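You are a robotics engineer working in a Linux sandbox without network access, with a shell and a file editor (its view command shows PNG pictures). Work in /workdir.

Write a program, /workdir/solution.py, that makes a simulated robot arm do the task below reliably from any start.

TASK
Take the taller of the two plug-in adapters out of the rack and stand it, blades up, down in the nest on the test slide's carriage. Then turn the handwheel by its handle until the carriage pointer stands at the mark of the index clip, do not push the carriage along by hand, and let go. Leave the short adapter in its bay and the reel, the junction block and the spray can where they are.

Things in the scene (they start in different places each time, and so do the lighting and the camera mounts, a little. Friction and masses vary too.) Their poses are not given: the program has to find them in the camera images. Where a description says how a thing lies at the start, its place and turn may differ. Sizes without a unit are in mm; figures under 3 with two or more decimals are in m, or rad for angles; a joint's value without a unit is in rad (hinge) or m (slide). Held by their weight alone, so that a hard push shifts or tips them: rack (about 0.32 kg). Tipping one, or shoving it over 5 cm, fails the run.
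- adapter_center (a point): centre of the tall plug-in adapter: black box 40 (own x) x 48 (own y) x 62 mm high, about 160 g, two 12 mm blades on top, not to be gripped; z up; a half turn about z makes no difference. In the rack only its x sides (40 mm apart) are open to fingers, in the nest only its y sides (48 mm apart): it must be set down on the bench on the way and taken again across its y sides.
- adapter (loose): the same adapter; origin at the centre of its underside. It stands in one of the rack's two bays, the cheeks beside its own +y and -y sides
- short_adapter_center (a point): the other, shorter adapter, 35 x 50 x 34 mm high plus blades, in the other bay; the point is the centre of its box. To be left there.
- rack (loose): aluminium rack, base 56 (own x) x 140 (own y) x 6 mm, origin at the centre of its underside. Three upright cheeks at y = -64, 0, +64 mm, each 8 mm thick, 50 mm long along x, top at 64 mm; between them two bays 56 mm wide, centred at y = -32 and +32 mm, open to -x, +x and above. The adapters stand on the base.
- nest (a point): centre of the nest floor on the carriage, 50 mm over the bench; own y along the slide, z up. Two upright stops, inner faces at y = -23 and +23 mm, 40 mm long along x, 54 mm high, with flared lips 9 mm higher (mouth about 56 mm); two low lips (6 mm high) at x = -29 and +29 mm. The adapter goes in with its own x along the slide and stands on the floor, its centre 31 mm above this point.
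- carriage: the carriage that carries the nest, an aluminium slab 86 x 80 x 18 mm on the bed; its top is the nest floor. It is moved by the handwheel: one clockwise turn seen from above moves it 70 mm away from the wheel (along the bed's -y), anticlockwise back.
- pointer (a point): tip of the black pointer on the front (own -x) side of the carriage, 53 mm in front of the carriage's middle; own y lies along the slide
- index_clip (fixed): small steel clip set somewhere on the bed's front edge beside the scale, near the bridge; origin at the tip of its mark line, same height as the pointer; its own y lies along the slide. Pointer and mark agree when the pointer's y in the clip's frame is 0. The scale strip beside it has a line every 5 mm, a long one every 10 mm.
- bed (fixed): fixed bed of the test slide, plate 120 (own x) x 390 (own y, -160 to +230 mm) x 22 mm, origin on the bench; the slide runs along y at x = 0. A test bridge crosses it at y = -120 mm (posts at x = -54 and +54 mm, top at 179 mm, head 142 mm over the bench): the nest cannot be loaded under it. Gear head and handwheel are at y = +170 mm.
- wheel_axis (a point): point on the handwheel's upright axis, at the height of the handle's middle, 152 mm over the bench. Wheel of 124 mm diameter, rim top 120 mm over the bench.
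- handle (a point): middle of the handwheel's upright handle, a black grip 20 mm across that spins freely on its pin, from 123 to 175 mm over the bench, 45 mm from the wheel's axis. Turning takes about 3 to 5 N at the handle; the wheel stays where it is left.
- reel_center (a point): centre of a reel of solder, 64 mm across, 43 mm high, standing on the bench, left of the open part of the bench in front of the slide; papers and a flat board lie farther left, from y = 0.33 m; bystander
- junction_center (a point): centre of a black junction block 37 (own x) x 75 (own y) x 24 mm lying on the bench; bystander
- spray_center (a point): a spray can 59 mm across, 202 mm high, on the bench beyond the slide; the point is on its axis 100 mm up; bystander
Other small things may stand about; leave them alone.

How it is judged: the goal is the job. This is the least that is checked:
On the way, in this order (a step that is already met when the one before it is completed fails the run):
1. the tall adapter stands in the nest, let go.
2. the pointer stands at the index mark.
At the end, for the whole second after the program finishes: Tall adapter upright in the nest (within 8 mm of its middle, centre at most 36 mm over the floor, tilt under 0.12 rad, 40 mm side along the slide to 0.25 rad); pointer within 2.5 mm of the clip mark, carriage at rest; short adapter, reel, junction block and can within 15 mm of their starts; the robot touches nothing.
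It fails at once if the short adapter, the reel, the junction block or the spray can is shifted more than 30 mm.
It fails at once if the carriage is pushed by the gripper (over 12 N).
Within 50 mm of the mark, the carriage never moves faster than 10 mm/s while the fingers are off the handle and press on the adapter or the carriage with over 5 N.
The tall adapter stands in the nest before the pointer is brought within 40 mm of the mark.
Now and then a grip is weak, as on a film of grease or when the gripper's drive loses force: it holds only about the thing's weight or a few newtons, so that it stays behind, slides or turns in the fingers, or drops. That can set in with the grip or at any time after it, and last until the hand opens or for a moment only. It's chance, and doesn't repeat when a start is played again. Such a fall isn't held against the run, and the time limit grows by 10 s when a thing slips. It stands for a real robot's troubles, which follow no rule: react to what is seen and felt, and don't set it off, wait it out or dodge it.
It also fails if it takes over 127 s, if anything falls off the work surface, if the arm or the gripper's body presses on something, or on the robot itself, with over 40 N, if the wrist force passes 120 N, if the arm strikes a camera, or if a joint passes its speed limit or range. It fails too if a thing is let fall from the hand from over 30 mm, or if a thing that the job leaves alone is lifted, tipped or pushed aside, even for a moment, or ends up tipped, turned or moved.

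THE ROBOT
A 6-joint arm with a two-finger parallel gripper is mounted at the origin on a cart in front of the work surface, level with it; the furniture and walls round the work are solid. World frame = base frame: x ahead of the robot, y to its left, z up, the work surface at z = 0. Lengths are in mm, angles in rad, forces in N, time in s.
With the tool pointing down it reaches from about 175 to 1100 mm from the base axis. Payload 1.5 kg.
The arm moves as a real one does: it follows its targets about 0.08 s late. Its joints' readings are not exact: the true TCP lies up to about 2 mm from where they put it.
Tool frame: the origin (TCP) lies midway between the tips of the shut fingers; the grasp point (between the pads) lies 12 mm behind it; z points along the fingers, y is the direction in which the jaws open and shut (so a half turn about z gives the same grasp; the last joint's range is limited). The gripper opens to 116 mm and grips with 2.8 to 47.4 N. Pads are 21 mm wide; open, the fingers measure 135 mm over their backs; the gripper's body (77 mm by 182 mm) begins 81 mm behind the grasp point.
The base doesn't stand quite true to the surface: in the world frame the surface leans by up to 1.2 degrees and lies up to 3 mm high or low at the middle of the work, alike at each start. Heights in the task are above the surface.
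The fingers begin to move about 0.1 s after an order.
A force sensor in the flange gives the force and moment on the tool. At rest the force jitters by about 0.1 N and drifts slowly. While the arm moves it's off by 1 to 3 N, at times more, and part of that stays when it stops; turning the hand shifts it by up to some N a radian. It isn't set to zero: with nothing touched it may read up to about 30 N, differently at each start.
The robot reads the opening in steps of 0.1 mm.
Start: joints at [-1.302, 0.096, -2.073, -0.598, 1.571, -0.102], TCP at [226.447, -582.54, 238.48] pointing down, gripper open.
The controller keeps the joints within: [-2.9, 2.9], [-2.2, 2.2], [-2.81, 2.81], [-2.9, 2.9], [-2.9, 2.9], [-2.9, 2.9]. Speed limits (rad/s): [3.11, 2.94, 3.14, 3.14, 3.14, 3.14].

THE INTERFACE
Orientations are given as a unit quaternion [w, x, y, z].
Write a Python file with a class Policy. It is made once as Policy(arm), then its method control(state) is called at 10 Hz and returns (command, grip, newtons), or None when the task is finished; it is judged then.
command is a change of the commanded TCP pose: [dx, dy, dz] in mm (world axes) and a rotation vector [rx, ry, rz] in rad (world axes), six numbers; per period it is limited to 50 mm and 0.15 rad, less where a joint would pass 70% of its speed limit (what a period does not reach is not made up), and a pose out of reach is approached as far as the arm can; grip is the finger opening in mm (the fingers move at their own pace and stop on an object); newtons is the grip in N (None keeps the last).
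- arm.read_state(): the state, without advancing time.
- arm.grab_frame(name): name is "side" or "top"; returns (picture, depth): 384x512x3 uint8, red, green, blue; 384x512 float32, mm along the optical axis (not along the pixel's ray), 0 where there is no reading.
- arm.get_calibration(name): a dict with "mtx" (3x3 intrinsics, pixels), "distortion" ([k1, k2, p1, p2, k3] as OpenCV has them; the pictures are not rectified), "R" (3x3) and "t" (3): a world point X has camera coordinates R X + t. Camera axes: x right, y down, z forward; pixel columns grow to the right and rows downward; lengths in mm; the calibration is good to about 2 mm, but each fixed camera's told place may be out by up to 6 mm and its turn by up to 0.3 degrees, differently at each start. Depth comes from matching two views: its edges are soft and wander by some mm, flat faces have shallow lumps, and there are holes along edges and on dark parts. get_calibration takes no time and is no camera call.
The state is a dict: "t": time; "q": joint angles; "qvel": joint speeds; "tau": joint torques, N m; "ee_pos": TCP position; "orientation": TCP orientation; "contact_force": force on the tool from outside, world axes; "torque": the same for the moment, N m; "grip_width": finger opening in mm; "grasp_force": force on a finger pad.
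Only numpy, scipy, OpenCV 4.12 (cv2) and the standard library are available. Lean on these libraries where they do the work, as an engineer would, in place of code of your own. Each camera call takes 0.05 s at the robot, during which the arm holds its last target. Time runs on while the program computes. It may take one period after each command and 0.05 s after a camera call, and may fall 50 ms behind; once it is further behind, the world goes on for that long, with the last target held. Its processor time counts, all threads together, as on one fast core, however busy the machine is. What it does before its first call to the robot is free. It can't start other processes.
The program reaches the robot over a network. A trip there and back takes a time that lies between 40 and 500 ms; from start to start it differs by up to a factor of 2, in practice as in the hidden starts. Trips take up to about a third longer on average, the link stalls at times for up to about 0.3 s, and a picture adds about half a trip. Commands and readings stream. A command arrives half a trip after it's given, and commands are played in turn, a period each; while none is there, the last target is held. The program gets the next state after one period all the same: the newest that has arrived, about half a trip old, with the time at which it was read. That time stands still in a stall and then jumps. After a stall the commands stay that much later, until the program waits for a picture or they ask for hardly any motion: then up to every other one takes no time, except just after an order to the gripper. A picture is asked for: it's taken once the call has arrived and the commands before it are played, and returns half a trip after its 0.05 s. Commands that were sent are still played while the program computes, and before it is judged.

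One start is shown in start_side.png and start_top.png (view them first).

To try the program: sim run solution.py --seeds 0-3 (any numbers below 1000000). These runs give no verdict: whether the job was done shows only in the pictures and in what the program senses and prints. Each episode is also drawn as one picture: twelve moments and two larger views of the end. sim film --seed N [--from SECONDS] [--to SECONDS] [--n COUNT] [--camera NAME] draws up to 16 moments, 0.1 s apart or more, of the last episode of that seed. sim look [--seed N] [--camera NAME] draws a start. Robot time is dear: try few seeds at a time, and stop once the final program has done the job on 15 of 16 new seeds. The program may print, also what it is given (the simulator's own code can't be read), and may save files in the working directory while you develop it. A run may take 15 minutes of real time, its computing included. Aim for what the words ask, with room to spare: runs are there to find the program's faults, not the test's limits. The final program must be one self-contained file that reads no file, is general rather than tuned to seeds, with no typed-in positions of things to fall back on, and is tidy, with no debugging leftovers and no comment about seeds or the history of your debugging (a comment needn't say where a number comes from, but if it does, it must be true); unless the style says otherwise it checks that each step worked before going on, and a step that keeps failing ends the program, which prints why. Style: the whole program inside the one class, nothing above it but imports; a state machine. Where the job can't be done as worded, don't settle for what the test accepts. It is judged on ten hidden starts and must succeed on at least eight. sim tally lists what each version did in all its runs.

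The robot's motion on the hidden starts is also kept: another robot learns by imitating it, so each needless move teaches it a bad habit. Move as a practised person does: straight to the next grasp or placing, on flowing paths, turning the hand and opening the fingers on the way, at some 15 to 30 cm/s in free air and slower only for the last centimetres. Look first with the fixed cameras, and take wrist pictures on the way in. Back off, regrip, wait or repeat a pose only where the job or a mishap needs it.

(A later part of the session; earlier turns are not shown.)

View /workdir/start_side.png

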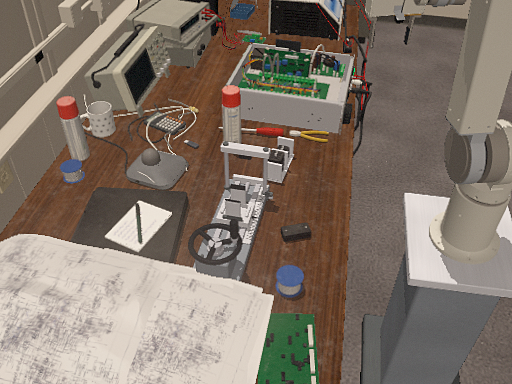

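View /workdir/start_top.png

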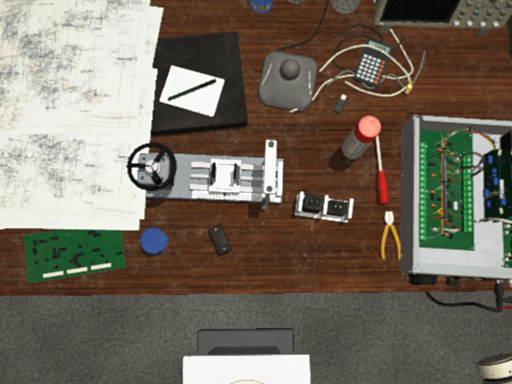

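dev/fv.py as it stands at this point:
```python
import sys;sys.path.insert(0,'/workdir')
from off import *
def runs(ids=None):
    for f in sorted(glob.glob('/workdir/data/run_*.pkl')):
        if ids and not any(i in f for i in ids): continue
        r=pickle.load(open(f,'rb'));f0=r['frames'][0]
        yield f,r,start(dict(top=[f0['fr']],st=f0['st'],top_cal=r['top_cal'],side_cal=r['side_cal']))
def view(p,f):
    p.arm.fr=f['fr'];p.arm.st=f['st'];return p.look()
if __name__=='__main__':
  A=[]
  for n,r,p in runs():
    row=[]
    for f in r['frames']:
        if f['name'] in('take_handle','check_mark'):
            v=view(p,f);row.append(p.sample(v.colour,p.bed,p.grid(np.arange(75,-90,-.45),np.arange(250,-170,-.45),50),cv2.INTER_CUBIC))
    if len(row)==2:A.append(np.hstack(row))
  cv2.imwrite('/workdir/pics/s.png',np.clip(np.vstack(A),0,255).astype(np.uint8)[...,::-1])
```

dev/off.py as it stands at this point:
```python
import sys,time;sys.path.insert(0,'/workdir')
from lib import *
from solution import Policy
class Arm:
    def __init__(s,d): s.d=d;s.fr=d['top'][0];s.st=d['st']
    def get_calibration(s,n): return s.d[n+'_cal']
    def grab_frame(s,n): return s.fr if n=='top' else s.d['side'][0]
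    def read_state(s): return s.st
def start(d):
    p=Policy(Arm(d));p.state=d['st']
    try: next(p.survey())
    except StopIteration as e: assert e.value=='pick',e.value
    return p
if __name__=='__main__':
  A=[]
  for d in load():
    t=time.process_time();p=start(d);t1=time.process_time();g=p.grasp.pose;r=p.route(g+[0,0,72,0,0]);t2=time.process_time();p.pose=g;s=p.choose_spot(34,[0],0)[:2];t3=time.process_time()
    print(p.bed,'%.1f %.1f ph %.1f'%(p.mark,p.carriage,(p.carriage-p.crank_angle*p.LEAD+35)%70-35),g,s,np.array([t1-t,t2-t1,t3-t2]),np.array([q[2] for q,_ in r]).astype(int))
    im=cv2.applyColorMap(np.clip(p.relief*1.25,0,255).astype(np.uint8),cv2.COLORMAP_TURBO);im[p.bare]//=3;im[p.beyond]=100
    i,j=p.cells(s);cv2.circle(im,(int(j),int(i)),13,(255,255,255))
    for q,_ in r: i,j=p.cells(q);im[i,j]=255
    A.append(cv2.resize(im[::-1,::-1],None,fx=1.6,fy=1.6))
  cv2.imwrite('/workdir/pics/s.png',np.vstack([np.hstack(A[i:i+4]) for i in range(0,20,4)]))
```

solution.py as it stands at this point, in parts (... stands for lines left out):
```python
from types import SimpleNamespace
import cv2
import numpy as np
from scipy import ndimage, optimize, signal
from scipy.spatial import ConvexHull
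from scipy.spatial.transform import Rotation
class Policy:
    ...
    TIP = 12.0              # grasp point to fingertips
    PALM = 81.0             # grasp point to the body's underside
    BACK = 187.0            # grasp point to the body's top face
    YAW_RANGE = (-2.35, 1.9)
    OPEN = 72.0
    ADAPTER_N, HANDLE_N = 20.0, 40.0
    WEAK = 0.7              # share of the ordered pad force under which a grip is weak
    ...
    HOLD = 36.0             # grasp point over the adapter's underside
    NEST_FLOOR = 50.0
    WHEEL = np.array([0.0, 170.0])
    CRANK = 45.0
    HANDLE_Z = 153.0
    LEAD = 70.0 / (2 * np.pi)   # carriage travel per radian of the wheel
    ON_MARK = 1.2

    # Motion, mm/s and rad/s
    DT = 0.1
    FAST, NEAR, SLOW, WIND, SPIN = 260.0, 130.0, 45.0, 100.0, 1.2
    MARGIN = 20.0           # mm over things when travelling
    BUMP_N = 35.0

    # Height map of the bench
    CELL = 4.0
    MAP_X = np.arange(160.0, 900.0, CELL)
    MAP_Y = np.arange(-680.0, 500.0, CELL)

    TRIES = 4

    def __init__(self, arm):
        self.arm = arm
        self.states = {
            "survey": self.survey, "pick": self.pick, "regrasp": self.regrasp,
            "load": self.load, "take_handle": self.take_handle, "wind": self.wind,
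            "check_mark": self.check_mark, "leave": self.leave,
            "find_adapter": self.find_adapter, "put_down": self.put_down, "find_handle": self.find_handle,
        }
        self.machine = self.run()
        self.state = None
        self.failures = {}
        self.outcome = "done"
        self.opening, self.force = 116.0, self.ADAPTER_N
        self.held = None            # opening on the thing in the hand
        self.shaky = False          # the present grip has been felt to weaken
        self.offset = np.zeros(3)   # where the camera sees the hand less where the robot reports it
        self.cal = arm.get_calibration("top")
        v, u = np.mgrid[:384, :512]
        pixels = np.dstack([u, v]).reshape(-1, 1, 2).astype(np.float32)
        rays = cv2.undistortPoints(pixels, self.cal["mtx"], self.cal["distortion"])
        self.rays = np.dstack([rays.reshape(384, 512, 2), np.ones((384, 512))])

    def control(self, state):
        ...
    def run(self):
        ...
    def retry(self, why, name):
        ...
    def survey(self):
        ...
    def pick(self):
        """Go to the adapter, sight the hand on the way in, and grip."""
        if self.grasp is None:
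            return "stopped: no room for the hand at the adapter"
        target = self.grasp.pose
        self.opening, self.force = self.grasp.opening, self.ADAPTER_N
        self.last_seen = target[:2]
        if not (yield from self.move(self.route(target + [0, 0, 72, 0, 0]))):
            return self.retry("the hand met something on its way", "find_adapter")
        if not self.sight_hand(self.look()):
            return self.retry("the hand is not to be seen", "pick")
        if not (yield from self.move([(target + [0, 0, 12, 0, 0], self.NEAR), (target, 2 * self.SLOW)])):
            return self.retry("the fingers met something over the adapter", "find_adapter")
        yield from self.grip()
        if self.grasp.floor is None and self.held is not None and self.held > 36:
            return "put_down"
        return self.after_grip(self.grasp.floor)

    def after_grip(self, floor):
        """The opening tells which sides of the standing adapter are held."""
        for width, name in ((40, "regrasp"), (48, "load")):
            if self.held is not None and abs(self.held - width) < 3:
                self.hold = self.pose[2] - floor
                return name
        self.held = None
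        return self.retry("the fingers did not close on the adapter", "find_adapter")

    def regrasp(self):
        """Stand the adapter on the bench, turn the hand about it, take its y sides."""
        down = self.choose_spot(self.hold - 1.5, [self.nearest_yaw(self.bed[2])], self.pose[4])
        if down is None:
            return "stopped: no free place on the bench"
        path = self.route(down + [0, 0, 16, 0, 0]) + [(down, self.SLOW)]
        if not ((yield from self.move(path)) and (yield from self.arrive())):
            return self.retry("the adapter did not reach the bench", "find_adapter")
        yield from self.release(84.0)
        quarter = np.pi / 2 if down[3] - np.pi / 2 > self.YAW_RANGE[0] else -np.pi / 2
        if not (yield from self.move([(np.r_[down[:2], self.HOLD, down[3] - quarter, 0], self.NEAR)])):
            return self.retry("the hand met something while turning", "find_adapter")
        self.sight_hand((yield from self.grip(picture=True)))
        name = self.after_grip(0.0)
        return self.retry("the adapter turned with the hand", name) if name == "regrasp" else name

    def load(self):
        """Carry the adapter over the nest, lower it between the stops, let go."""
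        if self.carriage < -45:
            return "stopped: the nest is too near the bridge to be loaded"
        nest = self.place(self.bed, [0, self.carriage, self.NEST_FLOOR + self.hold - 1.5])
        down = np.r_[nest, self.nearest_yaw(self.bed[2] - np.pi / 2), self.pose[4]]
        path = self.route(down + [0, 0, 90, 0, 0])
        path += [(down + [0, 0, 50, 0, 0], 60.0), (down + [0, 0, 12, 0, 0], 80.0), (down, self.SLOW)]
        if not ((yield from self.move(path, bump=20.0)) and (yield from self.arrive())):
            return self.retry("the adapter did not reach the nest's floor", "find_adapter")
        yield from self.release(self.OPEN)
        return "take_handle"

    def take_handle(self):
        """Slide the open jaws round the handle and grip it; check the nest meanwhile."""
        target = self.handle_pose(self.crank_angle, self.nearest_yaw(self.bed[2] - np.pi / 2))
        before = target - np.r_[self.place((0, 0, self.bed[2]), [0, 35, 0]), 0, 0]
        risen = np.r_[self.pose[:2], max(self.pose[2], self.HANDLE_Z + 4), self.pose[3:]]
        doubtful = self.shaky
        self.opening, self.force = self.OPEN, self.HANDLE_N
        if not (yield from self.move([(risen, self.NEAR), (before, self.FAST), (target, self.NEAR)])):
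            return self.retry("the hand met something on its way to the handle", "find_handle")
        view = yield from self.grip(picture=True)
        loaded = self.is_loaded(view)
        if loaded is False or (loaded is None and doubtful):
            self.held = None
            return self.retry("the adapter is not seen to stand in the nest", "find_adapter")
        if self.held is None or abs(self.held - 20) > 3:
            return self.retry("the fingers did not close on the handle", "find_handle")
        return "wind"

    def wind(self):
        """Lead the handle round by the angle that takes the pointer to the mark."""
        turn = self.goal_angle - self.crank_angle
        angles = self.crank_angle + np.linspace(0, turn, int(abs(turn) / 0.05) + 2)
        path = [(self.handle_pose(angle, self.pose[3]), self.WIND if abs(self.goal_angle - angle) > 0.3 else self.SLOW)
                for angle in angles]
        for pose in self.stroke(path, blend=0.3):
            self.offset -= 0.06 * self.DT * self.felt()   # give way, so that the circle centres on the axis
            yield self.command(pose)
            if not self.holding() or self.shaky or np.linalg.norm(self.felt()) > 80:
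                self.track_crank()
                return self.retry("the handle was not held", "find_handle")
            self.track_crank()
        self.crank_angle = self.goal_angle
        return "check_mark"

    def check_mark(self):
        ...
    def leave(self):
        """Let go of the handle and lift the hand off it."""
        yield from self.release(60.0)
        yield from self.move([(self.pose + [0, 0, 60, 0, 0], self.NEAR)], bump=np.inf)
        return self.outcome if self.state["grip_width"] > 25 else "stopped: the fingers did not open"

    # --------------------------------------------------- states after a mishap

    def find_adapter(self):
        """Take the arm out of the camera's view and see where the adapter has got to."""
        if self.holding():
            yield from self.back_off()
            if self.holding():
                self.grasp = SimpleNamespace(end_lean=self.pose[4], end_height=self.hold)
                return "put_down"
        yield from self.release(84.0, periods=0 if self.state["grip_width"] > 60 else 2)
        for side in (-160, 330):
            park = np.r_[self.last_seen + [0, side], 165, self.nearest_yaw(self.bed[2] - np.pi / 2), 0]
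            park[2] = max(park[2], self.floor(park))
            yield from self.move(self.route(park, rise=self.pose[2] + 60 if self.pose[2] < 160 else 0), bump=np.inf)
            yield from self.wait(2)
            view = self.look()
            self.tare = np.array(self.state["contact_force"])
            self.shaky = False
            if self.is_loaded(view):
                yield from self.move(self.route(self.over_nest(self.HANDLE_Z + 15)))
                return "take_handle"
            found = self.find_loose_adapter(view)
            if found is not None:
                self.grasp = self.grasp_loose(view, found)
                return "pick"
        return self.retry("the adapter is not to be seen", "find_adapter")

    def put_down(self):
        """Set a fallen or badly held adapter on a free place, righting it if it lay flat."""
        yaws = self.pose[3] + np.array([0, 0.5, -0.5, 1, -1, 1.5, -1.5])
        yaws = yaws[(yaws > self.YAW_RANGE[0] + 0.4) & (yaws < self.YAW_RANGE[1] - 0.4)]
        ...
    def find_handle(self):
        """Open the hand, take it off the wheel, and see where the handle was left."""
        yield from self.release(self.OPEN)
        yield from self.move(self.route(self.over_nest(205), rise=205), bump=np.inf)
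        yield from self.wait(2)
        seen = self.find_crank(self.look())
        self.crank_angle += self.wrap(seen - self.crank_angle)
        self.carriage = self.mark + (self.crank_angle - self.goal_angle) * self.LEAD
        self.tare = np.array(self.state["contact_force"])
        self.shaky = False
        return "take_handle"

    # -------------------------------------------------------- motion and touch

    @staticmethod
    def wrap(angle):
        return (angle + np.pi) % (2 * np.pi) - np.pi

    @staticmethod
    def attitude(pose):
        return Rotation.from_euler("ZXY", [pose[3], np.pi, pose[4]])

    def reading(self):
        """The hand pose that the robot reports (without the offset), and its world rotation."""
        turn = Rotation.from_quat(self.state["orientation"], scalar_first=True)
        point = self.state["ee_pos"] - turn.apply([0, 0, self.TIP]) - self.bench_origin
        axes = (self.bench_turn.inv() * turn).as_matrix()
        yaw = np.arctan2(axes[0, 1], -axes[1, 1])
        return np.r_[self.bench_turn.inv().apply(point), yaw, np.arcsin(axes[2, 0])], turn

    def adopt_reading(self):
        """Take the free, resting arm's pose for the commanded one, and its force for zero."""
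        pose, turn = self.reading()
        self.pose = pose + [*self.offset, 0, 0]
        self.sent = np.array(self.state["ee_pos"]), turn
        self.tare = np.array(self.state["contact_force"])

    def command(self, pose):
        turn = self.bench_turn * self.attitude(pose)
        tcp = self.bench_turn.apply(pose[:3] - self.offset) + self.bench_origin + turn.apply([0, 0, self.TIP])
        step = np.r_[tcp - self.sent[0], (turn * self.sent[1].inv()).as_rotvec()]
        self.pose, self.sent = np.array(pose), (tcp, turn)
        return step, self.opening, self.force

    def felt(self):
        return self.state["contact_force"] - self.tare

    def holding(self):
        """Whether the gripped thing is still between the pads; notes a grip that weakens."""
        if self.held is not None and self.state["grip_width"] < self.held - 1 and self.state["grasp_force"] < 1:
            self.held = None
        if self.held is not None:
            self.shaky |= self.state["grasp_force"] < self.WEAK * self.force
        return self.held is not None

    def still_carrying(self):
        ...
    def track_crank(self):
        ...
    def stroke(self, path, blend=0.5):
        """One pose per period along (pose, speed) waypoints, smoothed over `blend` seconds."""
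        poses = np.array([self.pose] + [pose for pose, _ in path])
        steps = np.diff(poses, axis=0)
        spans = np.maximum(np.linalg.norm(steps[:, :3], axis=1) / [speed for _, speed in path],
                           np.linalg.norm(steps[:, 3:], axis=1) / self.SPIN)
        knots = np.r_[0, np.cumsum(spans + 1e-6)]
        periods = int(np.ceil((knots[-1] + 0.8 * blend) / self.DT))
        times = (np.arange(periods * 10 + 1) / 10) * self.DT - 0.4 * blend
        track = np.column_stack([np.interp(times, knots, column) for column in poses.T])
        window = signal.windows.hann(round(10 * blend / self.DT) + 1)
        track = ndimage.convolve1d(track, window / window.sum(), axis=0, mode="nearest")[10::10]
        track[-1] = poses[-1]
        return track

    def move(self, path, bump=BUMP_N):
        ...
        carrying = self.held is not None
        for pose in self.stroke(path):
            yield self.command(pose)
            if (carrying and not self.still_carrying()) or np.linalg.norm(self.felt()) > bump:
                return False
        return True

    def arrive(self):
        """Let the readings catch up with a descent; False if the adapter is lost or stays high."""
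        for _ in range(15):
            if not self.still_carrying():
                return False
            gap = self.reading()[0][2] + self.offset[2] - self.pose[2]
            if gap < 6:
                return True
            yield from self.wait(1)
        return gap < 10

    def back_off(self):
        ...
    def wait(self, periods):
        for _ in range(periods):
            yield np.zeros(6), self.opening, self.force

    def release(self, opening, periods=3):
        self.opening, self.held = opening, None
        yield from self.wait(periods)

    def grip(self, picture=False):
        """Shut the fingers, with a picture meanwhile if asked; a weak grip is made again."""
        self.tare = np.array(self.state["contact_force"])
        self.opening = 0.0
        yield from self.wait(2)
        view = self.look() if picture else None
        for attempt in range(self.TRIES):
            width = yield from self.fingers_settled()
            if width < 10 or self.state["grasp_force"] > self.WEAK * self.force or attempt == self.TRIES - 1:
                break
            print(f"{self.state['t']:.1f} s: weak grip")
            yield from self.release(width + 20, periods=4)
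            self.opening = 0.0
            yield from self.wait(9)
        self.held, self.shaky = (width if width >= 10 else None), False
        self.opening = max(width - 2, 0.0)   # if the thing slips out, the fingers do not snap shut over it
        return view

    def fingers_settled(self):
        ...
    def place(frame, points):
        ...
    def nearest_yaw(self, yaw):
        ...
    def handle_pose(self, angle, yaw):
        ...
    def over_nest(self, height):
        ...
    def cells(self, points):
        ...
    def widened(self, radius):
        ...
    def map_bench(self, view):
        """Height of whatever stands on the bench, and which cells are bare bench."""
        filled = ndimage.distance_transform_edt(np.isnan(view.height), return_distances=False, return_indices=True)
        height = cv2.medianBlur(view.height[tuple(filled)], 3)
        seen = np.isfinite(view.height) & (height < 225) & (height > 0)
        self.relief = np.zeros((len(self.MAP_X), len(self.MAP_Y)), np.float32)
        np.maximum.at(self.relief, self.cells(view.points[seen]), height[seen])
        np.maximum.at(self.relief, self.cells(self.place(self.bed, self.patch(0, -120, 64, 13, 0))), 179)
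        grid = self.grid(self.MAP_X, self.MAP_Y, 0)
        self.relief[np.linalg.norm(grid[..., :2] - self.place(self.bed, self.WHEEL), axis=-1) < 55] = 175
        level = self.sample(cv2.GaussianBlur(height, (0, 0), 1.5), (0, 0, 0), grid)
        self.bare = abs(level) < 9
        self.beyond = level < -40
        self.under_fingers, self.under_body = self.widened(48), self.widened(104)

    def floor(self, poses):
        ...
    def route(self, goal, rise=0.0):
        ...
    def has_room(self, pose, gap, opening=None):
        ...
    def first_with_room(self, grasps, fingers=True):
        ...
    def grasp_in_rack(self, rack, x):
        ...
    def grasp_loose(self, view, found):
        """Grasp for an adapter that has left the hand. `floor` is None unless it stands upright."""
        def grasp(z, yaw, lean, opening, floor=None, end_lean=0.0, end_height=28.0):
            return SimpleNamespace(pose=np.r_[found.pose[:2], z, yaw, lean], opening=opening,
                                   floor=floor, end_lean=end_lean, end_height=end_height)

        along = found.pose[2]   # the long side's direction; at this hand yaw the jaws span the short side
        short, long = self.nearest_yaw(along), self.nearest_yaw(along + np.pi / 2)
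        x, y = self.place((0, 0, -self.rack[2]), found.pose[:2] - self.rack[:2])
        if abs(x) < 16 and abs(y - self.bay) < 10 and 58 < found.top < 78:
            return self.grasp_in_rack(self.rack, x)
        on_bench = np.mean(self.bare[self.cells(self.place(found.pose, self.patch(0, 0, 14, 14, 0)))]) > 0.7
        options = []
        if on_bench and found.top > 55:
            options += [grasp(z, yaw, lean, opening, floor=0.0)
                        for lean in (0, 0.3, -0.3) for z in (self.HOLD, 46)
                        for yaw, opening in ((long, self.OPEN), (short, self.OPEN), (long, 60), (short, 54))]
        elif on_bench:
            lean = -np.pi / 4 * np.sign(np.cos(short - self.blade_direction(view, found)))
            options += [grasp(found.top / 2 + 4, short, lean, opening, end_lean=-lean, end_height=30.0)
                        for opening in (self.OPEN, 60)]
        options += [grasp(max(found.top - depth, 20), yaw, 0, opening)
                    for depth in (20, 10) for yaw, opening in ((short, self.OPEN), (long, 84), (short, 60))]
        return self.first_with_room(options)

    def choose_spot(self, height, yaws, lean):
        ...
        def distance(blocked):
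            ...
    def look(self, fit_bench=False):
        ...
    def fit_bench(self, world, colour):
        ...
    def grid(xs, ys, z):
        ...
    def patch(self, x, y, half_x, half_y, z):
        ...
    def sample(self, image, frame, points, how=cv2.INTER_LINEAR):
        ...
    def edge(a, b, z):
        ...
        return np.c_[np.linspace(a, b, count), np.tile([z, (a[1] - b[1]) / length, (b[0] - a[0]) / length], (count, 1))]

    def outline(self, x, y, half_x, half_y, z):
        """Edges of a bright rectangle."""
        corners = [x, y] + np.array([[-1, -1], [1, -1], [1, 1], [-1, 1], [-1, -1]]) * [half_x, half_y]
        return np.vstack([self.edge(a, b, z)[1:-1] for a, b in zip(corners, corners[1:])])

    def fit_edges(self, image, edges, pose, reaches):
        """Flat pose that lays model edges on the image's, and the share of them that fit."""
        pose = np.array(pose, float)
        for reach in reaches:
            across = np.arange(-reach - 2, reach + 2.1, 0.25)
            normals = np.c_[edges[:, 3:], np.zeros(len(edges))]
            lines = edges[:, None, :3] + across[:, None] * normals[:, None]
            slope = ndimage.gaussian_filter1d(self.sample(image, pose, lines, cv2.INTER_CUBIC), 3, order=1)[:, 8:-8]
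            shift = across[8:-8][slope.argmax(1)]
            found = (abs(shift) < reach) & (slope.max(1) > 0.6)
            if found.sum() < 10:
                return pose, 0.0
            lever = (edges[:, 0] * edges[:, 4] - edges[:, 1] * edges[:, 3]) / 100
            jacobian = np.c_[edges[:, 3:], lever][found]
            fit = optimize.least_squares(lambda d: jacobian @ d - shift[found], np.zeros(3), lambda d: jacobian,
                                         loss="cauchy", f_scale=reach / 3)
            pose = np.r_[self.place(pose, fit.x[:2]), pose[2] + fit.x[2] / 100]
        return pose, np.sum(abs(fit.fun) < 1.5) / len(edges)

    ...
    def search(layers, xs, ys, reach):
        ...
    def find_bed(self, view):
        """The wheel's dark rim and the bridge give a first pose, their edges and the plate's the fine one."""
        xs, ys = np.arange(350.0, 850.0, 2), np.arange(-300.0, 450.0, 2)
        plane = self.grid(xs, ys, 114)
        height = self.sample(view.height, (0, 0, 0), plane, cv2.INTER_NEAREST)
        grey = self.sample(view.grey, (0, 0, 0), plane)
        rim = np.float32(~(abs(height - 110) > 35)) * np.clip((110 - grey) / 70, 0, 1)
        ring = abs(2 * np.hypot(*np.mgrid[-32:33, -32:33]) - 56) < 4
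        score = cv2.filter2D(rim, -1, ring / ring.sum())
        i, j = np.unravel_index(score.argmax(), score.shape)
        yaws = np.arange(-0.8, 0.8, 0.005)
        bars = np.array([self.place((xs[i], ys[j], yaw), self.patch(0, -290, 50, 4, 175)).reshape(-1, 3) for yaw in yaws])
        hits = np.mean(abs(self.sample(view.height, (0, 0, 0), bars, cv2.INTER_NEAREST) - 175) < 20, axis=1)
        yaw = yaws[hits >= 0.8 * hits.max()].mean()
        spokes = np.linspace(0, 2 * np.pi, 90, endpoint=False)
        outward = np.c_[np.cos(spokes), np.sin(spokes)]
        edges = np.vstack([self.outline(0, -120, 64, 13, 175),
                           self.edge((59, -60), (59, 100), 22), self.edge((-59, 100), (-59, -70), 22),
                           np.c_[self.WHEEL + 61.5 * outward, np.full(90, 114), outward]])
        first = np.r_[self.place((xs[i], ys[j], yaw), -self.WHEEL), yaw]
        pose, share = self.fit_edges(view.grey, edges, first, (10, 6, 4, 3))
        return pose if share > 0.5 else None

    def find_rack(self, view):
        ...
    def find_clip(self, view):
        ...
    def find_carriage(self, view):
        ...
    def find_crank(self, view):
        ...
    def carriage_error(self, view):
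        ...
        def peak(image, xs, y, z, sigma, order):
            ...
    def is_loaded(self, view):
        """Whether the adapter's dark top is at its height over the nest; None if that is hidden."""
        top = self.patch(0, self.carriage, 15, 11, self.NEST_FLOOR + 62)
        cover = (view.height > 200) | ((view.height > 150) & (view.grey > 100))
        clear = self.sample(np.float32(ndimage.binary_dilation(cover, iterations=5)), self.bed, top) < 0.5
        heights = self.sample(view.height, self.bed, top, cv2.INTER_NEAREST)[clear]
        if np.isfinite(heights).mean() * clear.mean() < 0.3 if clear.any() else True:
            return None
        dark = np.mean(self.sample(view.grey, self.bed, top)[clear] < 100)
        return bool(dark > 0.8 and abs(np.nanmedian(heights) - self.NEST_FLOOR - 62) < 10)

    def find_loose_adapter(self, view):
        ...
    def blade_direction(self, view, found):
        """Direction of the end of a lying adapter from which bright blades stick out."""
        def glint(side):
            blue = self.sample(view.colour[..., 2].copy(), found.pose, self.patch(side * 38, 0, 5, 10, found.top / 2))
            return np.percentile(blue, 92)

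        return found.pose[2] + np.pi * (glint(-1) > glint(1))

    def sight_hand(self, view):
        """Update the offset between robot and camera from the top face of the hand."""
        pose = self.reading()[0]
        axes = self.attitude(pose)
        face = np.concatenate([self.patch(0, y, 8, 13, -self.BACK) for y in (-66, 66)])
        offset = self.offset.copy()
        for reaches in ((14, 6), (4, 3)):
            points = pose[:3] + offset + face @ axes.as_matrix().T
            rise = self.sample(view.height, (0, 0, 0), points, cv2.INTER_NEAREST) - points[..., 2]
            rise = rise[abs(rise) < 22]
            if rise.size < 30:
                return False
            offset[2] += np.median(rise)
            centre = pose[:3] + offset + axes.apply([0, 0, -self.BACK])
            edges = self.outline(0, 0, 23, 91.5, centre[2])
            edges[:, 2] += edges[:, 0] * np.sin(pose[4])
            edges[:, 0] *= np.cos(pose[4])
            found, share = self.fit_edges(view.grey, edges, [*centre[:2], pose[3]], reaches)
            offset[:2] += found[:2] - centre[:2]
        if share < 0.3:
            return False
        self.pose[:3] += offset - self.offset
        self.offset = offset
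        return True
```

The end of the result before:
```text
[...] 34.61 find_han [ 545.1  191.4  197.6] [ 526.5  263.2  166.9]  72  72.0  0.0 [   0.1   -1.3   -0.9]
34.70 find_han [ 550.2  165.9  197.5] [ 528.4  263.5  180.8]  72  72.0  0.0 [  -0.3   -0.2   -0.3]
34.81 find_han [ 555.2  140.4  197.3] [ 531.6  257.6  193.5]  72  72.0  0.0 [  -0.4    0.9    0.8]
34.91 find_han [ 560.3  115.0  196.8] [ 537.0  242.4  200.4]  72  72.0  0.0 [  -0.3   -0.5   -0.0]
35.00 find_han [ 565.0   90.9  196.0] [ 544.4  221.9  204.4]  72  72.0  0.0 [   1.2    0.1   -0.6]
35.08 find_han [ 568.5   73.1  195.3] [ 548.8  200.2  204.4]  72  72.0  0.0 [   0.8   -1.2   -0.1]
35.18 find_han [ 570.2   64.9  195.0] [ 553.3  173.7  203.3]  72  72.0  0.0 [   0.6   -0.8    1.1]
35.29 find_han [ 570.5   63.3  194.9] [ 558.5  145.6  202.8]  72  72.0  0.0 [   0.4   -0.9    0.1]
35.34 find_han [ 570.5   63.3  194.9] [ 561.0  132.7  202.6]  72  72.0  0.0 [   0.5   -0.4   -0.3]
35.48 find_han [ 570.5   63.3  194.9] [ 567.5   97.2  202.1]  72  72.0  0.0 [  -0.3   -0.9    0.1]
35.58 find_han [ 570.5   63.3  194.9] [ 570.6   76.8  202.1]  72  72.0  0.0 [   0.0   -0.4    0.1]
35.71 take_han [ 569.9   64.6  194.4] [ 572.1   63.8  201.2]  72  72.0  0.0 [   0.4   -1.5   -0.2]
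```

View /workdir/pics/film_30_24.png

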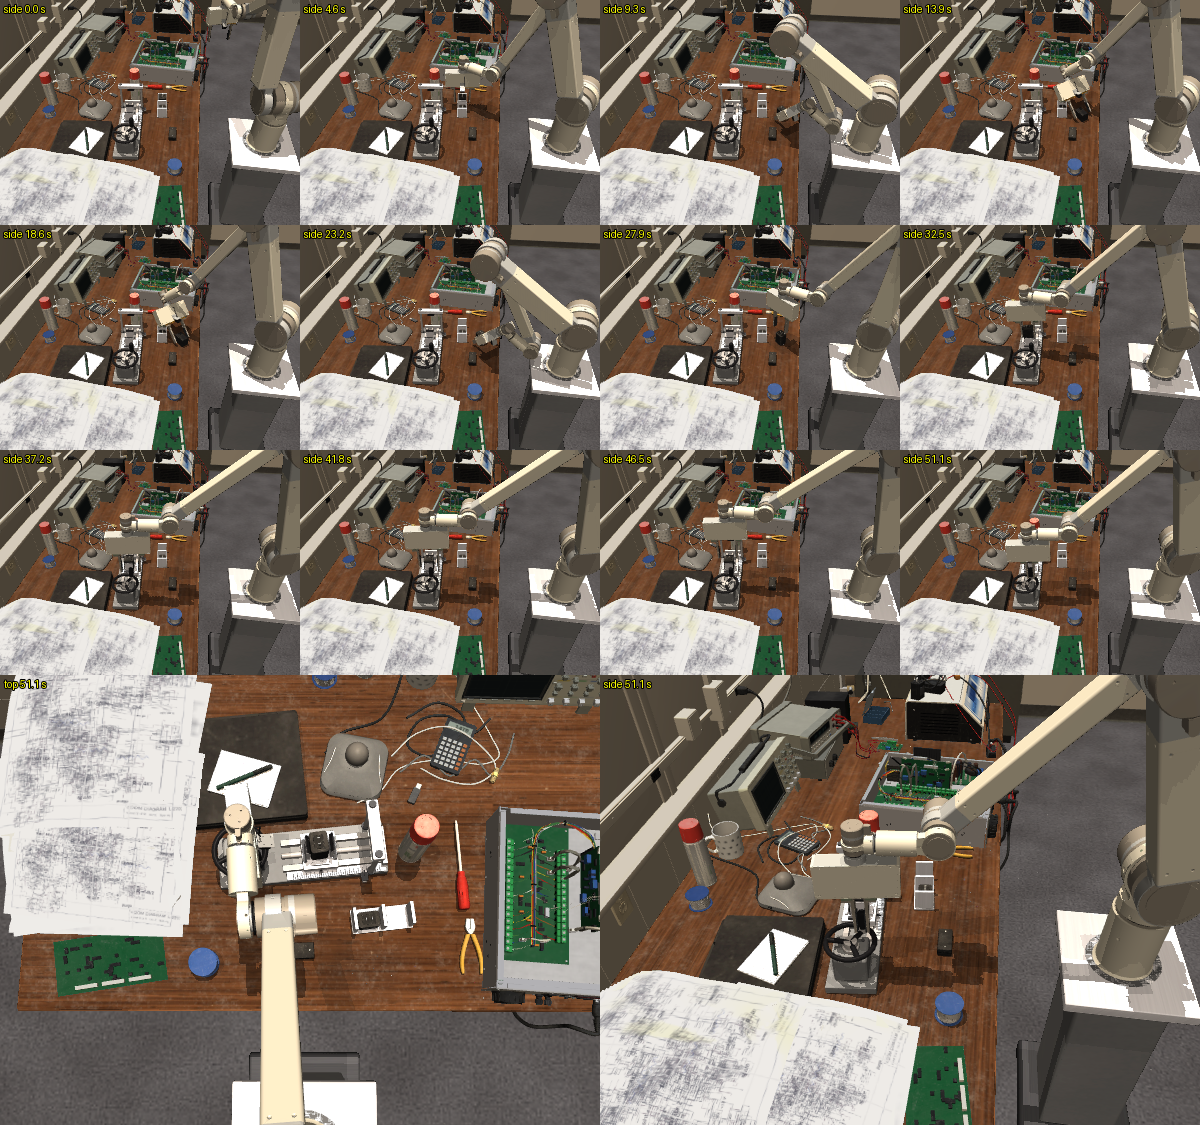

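```bash
cd /workdir/dev; cat > sh.py <<'E'
from fv import *
A=[]
for n,r,p in runs():
    o=[]
    for f in r['frames']:
        if f['name'] in('pick','regrasp','find_adapter','find_handle'):
            v=view(p,f);p.pose=f['pose'].copy();p.offset=np.zeros(3);ok=p.sight_hand(v);q=p.reading()[0]
            o.append('%s%d %.1f %s'%(f['name'][0],ok,q[3],p.offset.round(1)))
            if '14267714' in n or len(A)<7:
                c=q[:3]+p.offset+p.attitude(q).apply([0,0,-p.BACK]);im=p.sample(v.colour,(*c[:2],q[3]),p.grid(np.arange(-60,60,.5),np.arange(-115,115,.5),c[2]))
                cv2.rectangle(im,(230-183,120-46),(230+183,120+46),(255,0,0));A.append(im)
    print(n[-12:-4],' | '.join(o))
A+=[A[0]*0]*(-len(A)%4)
cv2.imwrite('/workdir/pics/s.png',np.clip(np.vstack([np.hstack(A[i:i+4]) for i in range(0,len(A),4)]),0,255).astype(np.uint8)[...,::-1])
E
python3 sh.py
cat > wf.py <<'E'
from fv import *
for f in sorted(glob.glob('/workdir/data/run_*.pkl')):
    r=pickle.load(open(f,'rb'));L=[l for l in r['log'] if l[0]=='wind']
    if len(L)<30: continue
    t0=[l for l in r['log'] if l[0]=='take_handle'][12][1]['contact_force']
    P=np.array([l[1]['ee_pos'] for l in L[7:]]);F=np.array([l[1]['contact_force'] for l in L[7:]])-t0
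    c=np.linalg.lstsq(np.c_[2*P[:,:2],np.ones(len(P))],(P[:,:2]**2).sum(1),rcond=None)[0][:2];u=P[:,:2]-c;R=np.linalg.norm(u,axis=1);u/=R[:,None]
    fr=(F[:,:2]*u).sum(1);a=np.degrees(np.arctan2(u[:,1],u[:,0]))%360
    print(f[-12:-4],'R %.1f rad %.1f'%(R.mean(),fr.mean()),F.mean(0),'pk %.0f'%np.linalg.norm(F,axis=1).max(),np.array([fr[(a//45)==k].mean() for k in range(8)]).round())
E
python3 wf.py 2>/dev/null
```

View /workdir/pics/s.png

```text
13712046 p1 -1.8 [ 3.2 -0.1  5.6] | r1 -1.7 [ 4.4 -0.5  2.3]
13825916 p1 -1.5 [5.4 0.8 6.9] | r1 -1.6 [5.3 0.7 5.4]
13825933 p1 -1.9 [-4.7  0.  -7.5] | r1 -1.6 [ -2.7   1.1 -10. ]
13825934 p1 -1.7 [ 0.4 -4.2  1. ] | r1 -1.4 [ 1.7 -4.  -0.9] | f0 -1.4 [0. 0. 0.]
13825936 p1 -1.7 [-2.8  5.6 -2.4] | r1 -1.3 [-2.5  6.2 -2.8]
14181144 p1 -1.1 [-2.3 -2.6 -0.1] | r1 -1.4 [-0.1 -2.7 -0.8]
14181160 p1 -1.8 [4.3 4.  6.4] | r1 -1.6 [4.9 4.8 6.8]
14227475 p1 -1.6 [ 0.3 -3.3  7.2] | f1 -1.4 [-1.7 -2.1  6. ] | p1 -1.6 [ 0.5 -2.7  3.1] | r1 -1.4 [ 1.  -2.5  6. ] | f1 -1.4 [-0.2 -2.5  4.9] | p1 -1.4 [ 0.7 -3.7  6.7] | f1 -1.4 [ 1.3 -3.9  7.1]
14267714 p1 -1.5 [-4.7  8.2 -0.3] | f1 -1.5 [-3.2  7.2  1.3] | p0 -0.9 [0. 0. 0.] | f1 -1.4 [-6.   7.8  2.6] | p1 0.8 [0.7 2.1 4. ] | f1 1.7 [-3.3  8.4  2.1] | f1 1.7 [-2.7  8.5  0.7] | f1 1.7 [-2.9  8.4  1.1]
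14317891 p1 -1.4 [-2.3 -1.2 -0.9]
13712046 R 45.1 rad 8.6 [-7.72  0.62 12.94] pk 40 [ 2.  4. 13. 19. 23.  8. -3. -7.]
13825916 R 45.0 rad 2.0 [-1.6  -6.56  2.77] pk 47 [ -8. -20.  -2.  -0.  12.   8.  10.   5.]
13825933 R 45.0 rad 2.1 [-9.89  4.41  9.52] pk 49 [-20.  -4.  16.  20.  10. -18.  -5. -16.]
13825936 R 45.1 rad -3.3 [-3.47  0.53  5.6 ] pk 32 [-12. -12.   5.   3.   5. -14.  -1.  -9.]
14181144 R 45.1 rad -3.2 [ 0.79 -1.27 -2.44] pk 34 [-11. -14.   0.  -4.  -1.  -9.   6.  -0.]
14181160 R 45.0 rad -4.0 [ 0.2   5.62 -6.32] pk 34 [  4.  -3.   5.   4. -13. -22.  -5.  -9.]
14227475 R 45.0 rad -0.0 [-3.77  1.03  0.49] pk 56 [-11. -10.   8.   7.   4.  -4.  -3.  -5.]
```

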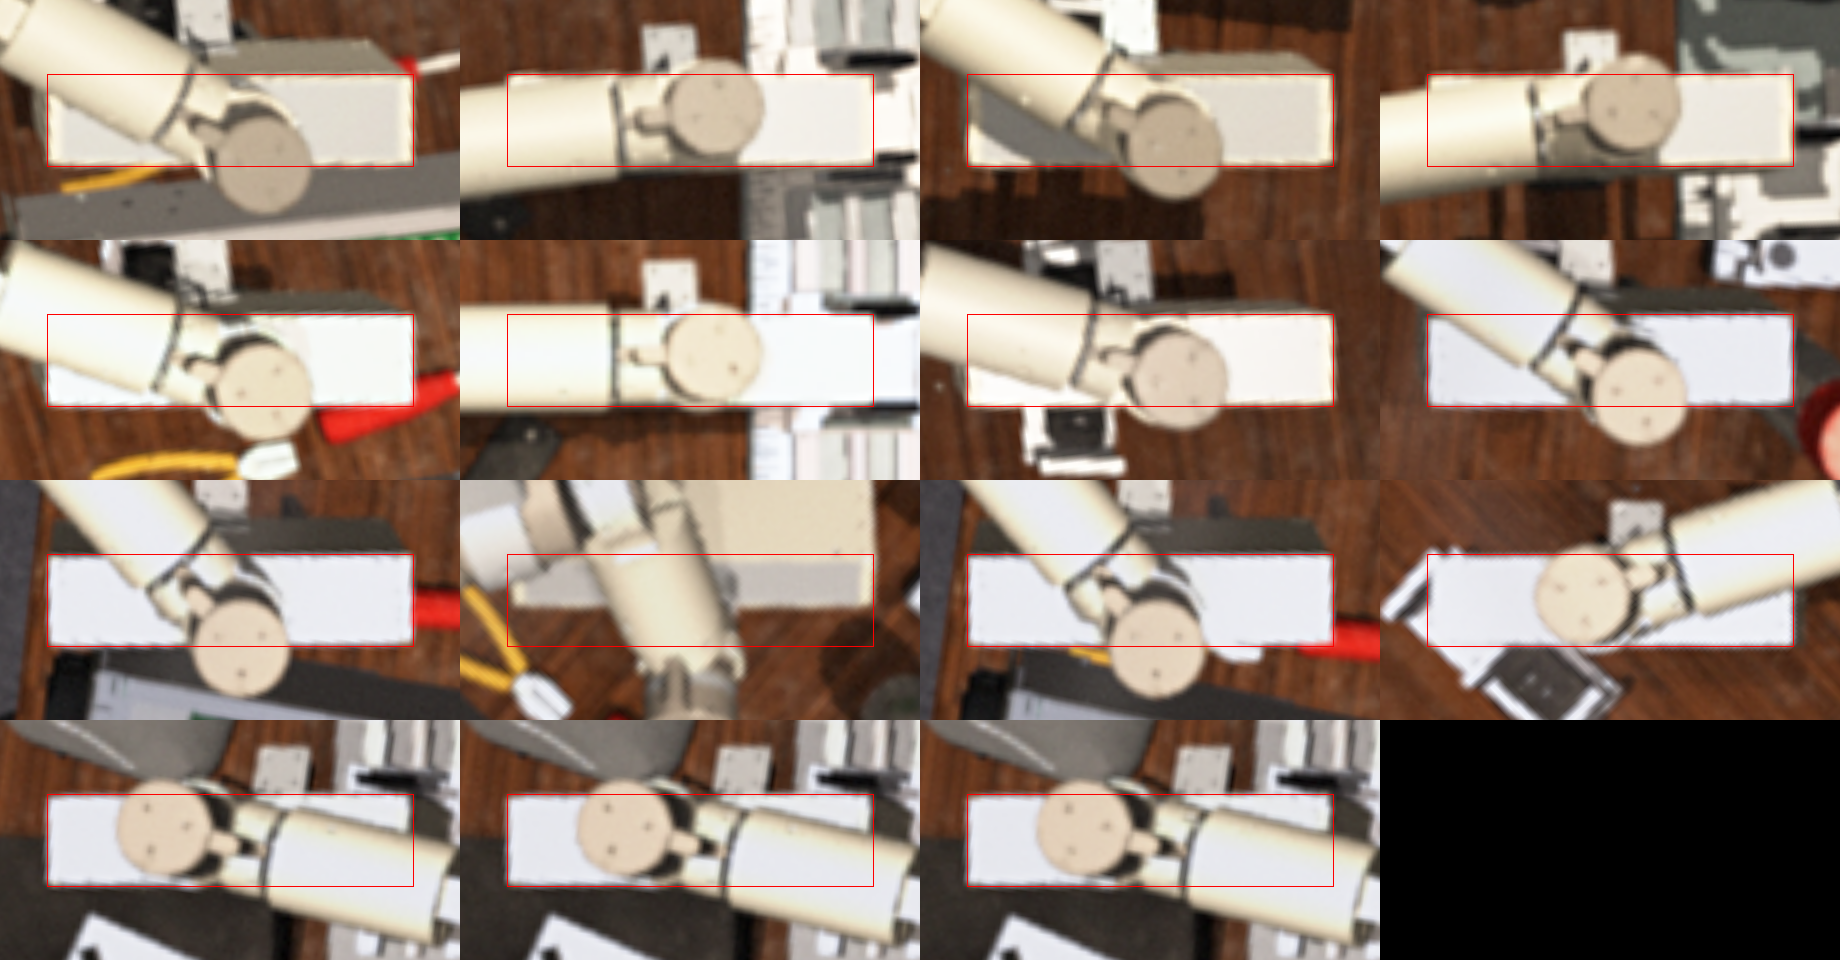

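```bash
cd /workdir; python3 - <<'E'
s=open('solution.py').read()
def rep(a,b):
    global s
    assert s.count(a)==1,(s.count(a),a)
    s=s.replace(a,b)
s=s[:s.index("    def sight_hand")]+'''    def sight_hand(self, view):
        """Update the offset between robot and camera from the top face of the hand, if it shows well."""
        pose = self.reading()[0]
        axes = self.attitude(pose)
        face = axes.apply(np.vstack([self.patch(0, y, 8, 13, -self.BACK).reshape(-1, 3) for y in (-66, 66)]))[None]
        offset = self.offset.copy()
        for reaches in ((14, 6), (4, 3)):
            points = pose[:3] + offset + face
            rise = self.sample(view.height, (0, 0, 0), points, cv2.INTER_NEAREST) - points[..., 2]
            rise = rise[abs(rise) < 22]
            if rise.size < 30:
                return
            offset[2] += np.median(rise)
            centre = pose[:3] + offset + axes.apply([0, 0, -self.BACK])
            frame = np.r_[centre[:2], pose[3]]
            edges = self.outline(0, 0, 23, 91.5, centre[2])
            edges[:, 2] += edges[:, 0] * np.sin(pose[4])
            edges[:, 0] *= np.cos(pose[4])
            # An edge is of no use under the wrist, or against something as bright as the hand.
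            lines = self.across(edges, np.arange(-reaches[0], reaches[0] + 1))
            hidden = self.sample(view.height, frame, lines, cv2.INTER_NEAREST) > centre[2] + 30
            glare = self.sample(self.first_view.grey, frame, lines) > 150
            edges = edges[~(hidden | glare).any(1)]
            found, fits = self.fit_edges(view.grey, edges, frame, reaches, turn=False)
            offset[:2] += found[:2] - centre[:2]
        if min(abs(edges[fits, 3:]).sum(0)) >= 5:
            self.pose[:3] += offset - self.offset
            self.offset, self.sighted = offset, True
'''
a=s.index("    def fit_edges");b=s.index("    @staticmethod\n    def search")
s=s[:a]+'''    @staticmethod
    def across(edges, distances):
        """Points at the given distances along each edge point's normal."""
        normals = np.c_[edges[:, 3:], np.zeros(len(edges))]
        return edges[:, None, :3] + distances[:, None] * normals[:, None]

    def fit_edges(self, image, edges, pose, reaches, turn=True):
        """Flat pose that lays model edges on the image's, and which of them fit."""
        pose, fits = np.array(pose, float), np.zeros(len(edges), bool)
        lever = (edges[:, 0] * edges[:, 4] - edges[:, 1] * edges[:, 3]) / 100
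        jacobian = np.c_[edges[:, 3:], lever * turn]
        for reach in reaches if len(edges) else ():
            distances = np.arange(-reach - 2, reach + 2.1, 0.25)
            profiles = self.sample(image, pose, self.across(edges, distances), cv2.INTER_CUBIC)
            slope = ndimage.gaussian_filter1d(profiles, 3, order=1)[:, 8:-8]
            shift = distances[8:-8][slope.argmax(1)]
            found = (abs(shift) < reach) & (slope.max(1) > 0.6)
            step = optimize.least_squares(lambda d: np.r_[(jacobian @ d - shift)[found], 0.05 * d], np.zeros(3),
                                          loss="cauchy", f_scale=reach / 3).x
            pose = np.r_[self.place(pose, step[:2]), pose[2] + step[2] / 100]
            fits = found & (abs(jacobian @ step - shift) < 1.5)
        return pose, fits

'''+s[b:]
rep("""pose, share = self.fit_edges(view.grey, edges, first, (10, 6, 4, 3))
        return pose if share > 0.5""","""pose, fits = self.fit_edges(view.grey, edges, first, (10, 6, 4, 3))
        return pose if fits.mean() > 0.5""")
rep('''        if not (yield from self.move(self.route(target + [0, 0, 72, 0, 0]))):
            return self.retry("the hand met something on its way", "find_adapter")
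        if not self.sight_hand(self.look()):
            return self.retry("the hand is not to be seen", "pick")
        if not (yield from self.move([(target + [0, 0, 12, 0, 0], self.NEAR), (target, 2 * self.SLOW)])):
''','''        path = self.route(target + [0, 0, 72, 0, 0])
        if not self.sighted:
            if not (yield from self.move(path)):
                return self.retry("the hand met something on its way", "find_adapter")
            self.sight_hand(self.look())
            path = []
        if not (yield from self.move(path + [(target + [0, 0, 12, 0, 0], self.NEAR), (target, 2 * self.SLOW)])):
''')
rep("self.hold = self.pose[2] - floor\n","self.hold, self.taken_from = self.pose[2] - floor, self.pose.copy()\n")
rep('''        if not ((yield from self.move(path)) and (yield from self.arrive())):
            return self.retry("the adapter did not reach the bench", "find_adapter")
        yield from self.release(84.0)
''','''        if not (yield from self.carry(path, self.BUMP_N)):
            return self.after_bad_carry("the adapter did not reach the bench")
        yield from self.release(84.0, periods=1)
        self.sight_hand(self.look())   # the hand lies across the arm here, so both its ends show
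        if not self.sighted:
            return self.retry("the hand is not to be seen", "find_adapter")
''')
rep("np.r_[down[:2], self.HOLD, down[3] - quarter, 0]","np.r_[self.pose[:2], self.HOLD, down[3] - quarter, 0]")
rep("        self.sight_hand((yield from self.grip(picture=True)))\n","        yield from self.grip()\n")
rep('''        if not ((yield from self.move(path, bump=20.0)) and (yield from self.arrive())):
            return self.retry("the adapter did not reach the nest's floor", "find_adapter")
''','''        if not (yield from self.carry(path, 20.0)):
            return self.after_bad_carry("the adapter did not reach the nest's floor")
''')
rep('''        path = [(self.handle_pose(angle, self.pose[3]), self.WIND if abs(self.goal_angle - angle) > 0.3 else self.SLOW)
                for angle in angles]
        for pose in self.stroke(path, blend=0.3):
            self.offset -= 0.06 * self.DT * self.felt()   # give way, so that the circle centres on the axis
            yield self.command(pose)
            if not self.holding() or self.shaky or np.linalg.norm(self.felt()) > 80:
                self.track_crank()
                return self.retry("the handle was not held", "find_handle")
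            self.track_crank()
''','''        path = [(self.handle_pose(angle, self.pose[3]) + self.give,
                 self.WIND if abs(self.goal_angle - angle) > 0.3 else self.SLOW) for angle in angles]
        for pose in self.stroke(path, blend=0.3):
            yield self.command(pose)
            self.track_crank()
            if not self.holding() or self.weak_periods > 3 or np.linalg.norm(self.felt()) > 85:
                return self.retry("the handle was not held", "find_handle")
''')
rep('''        return "wind"

    def wind''','''        self.give = np.r_[self.felt() / self.STIFFNESS, 0, 0]   # centres the circle on the wheel's axis
        return "wind"

    def wind''')
rep("    BUMP_N = 35.0\n","    BUMP_N = 35.0\n    STIFFNESS = 20.0        # N/mm, of the arm against the handle\n    EARLY = 34.0            # mm of lift within which the pads still flank an adapter left behind\n")
rep("FAST, NEAR, SLOW, WIND, SPIN = 260.0, 130.0, 45.0, 100.0, 1.2","FAST, NEAR, SLOW, WIND = 260.0, 130.0, 45.0, 100.0\n    SPIN, TILT = 1.2, 0.5")
rep("np.linalg.norm(steps[:, 3:], axis=1) / self.SPIN)","np.linalg.norm(steps[:, 3:] / [self.SPIN, self.TILT], axis=1))")
rep("""            self.shaky |= self.state["grasp_force"] < self.WEAK * self.force
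""","""            weak = self.state["grasp_force"] < self.WEAK * self.force
            self.weak_periods = self.weak_periods + 1 if weak else 0
            self.shaky |= weak
""")
rep("        self.offset = np.zeros(3) ","        self.weak_periods = 0\n        self.sighted = False\n        self.offset = np.zeros(3) ")
rep('"find_adapter": self.find_adapter, "put_down"','"regrip": self.regrip, "find_adapter": self.find_adapter,\n            "put_down"')
rep('''    def find_adapter(self):''','''    def after_bad_carry(self, why):
        if self.held is not None and self.shaky and self.lifted() < self.EARLY:
            return self.retry("the grip weakened at the lift", "regrip")
        return self.retry(why, "find_adapter")

    def regrip(self):
        """Put the barely lifted adapter back, open the hand and grip again."""
        opening = self.held + 20
        self.held = None
        yield from self.move([(self.taken_from, 2 * self.SLOW)])
        yield from self.release(opening, periods=4)
        yield from self.grip(lag=7)
        return self.after_grip(self.taken_from[2] - self.hold)

    def find_adapter(self):''')
rep('''    def arrive(self):''','''    def lifted(self):
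        return np.linalg.norm(self.pose[:3] - self.taken_from[:3])

    def carry(self, path, bump):
        """Take the adapter along the path and down; False as for `move`, or if the grip weakens at the lift."""
        for pose in self.stroke(path):
            yield self.command(pose)
            if not self.still_carrying() or np.linalg.norm(self.felt()) > bump:
                return False
            if self.shaky and self.lifted() < self.EARLY:
                return False
        return (yield from self.arrive())

    def arrive(self):''')
rep('''    def grip(self, picture=False):
        """Shut the fingers, with a picture meanwhile if asked; a weak grip is made again."""
        self.tare = np.array(self.state["contact_force"])
        self.opening = 0.0
        yield from self.wait(2)
''','''    def grip(self, picture=False, lag=2):
        """Shut the fingers, with a picture meanwhile if asked; a weak grip is made again.

        The readings of the first `lag` periods are too old to show this grip.
        """
        self.tare = np.array(self.state["contact_force"])
        self.opening = 0.0
        yield from self.wait(lag)
''')
rep("            yield from self.wait(9)\n","            yield from self.wait(7)\n")
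rep('''            yield from self.wait(2)
            view = self.look()
            self.tare = np.array(self.state["contact_force"])
            self.shaky = False
''','''            view = yield from self.look_afresh()
''')
rep('''        yield from self.wait(2)
        seen = self.find_crank(self.look())
''','''        seen = self.find_crank((yield from self.look_afresh()))
''')
rep('''        self.tare = np.array(self.state["contact_force"])
        self.shaky = False
        return "take_handle"
''','''        return "take_handle"

    def look_afresh(self):
        """A picture with the empty hand at rest; commands that the arm fell short of are written off."""
        yield from self.wait(3)
        view = self.look()
        if np.linalg.norm(self.state["ee_pos"] - self.sent[0]) > 3:
            self.adopt_reading()
        self.tare, self.shaky = np.array(self.state["contact_force"]), False
        self.sight_hand(view)
        return view
''')
rep('''            lean = -np.pi / 4 * np.sign(np.cos(short - self.blade_direction(view, found)))
            options += [grasp(found.top / 2 + 4, short, lean, opening, end_lean=-lean, end_height=30.0)
                        for opening in (self.OPEN, 60)]
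''','''            # Lean over the blades, then through a quarter turn; less when pointing away from the base.
            blades = self.blade_direction(view, found)
            side = np.sign(np.cos(short - blades))
            lean = -side * (np.pi / 4 + 0.17 * np.cos(blades - np.arctan2(found.pose[1], found.pose[0])))
            options += [grasp(found.top / 2 + 4, short, lean, opening, None, lean + side * np.pi / 2, 30.0)
                        for opening in (self.OPEN, 60)]
''')
rep("        self.beyond = level < -40\n","        self.beyond = level < -40\n        self.relief[self.bare & (self.relief < 14)] = 0\n")
rep("        if np.isfinite(heights).mean() * clear.mean() < 0.3 if clear.any() else True:","        if np.isfinite(heights).sum() < 0.3 * clear.size:")
open('solution.py','w').write(s)
E
sed -i "s/print('\[off',r,/print('[off',s.sighted,/" dev/rec.txt
cd dev; sed -i 's/ok=p.sight_hand(v)/p.sighted=False;p.sight_hand(v);ok=p.sighted/' sh.py; python3 sh.py; python3 off.py | cut -c1-60 | head -8
python3 - <<'E'
from fv import *
d=pickle.load(open('../data/exp1.pkl','rb'));f=d['fr'][0];p=start(dict(top=[f['top']],st=f['st'],top_cal=d['top_cal']))
for f in d['fr'][1:]:
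    v=view(p,dict(fr=f['top'],st=f['st']));p.offset=np.zeros(3);p.sighted=False;p.sight_hand(v);print(p.sighted,p.reading()[0],p.offset)
E
```

```text
13712046 p1 -1.8 [ 3.2 -0.1  5.7] | r1 -1.7 [ 4.5 -0.5  2.4]
13825916 p1 -1.5 [5.4 0.7 7. ] | r1 -1.6 [5.4 0.5 5.3]
13825933 p1 -1.9 [-4.7  0.  -7.5] | r0 -1.6 [0. 0. 0.]
13825934 p1 -1.7 [ 0.5 -4.1  0.9] | r1 -1.4 [ 1.2  0.6 -0.5] | f0 -1.4 [0. 0. 0.]
13825936 p1 -1.7 [-2.8  5.6 -2.4] | r1 -1.3 [-2.4  6.2 -2.9]
14181144 p1 -1.1 [-2.  -2.5 -0.1] | r1 -1.4 [-0.1 -2.7 -0.5]
14181160 p1 -1.8 [4.3 4.  6.4] | r1 -1.6 [4.8 4.9 6.8]
14227475 p1 -1.6 [ 0.3 -3.4  7.3] | f1 -1.4 [ 0.1 -1.4  6.1] | p1 -1.6 [ 0.5 -2.8  3.1] | r1 -1.4 [ 1.1 -2.7  6.3] | f1 -1.4 [-0.2 -2.5  4.9] | p1 -1.4 [ 0.9 -3.5  6.7] | f0 -1.4 [0. 0. 0.]
14267714 p1 -1.5 [-4.7  8.3 -0.3] | f1 -1.5 [-3.2  7.3  1.4] | p0 -0.9 [0. 0. 0.] | f1 -1.4 [-5.9  7.7  2.7] | p1 0.8 [0.9 2.  4. ] | f1 1.7 [-3.4  8.3  2.2] | f1 1.7 [-2.8  8.5  0.7] | f1 1.7 [-3.1  8.4  1.1]
14317891 p1 -1.4 [-2.4 -1.1 -0.9]
[602.31 -12.59   0.26] -103.4 -10.2 ph 20.5 [ 466.63 -247.16
[645.03  52.06   0.13] -107.4 -4.6 ph 20.3 [ 473.2  -162.23 
[580.06  71.66  -0.06] -99.1 10.1 ph 19.5 [ 456.64 -174.35  
[602.   80.   -0.1] -93.4 1.2 ph 19.3 [ 456.81 -290.23   42.
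[637.07  31.48   0.21] -109.1 16.0 ph 19.5 [ 461.5  -194.05 
[621.94 -32.09  -0.01] -94.5 -7.2 ph 19.6 [ 423.74 -130.24  
[638.18  16.78   0.05] -100.9 -2.8 ph 20.0 [ 476.18 -198.   
[607.77   0.99   0.01] -108.4 18.6 ph 20.2 [ 421.03 -184.97 
True [ 414.03 -219.53  260.26   -1.57    0.  ] [-8.33  0.43 -5.62]
True [ 466.74 -200.28  152.05   -1.57    0.  ] [-7.85 -0.2  -9.09]
True [397.25  49.96 120.1    0.     0.02] [-2.73  2.16 -8.84]
True [397.23  49.96 120.07   0.     0.02] [-2.71  2.1  -9.1 ]
False [397.29  49.49 120.08  -1.56   0.  ] [0. 0. 0.]
```

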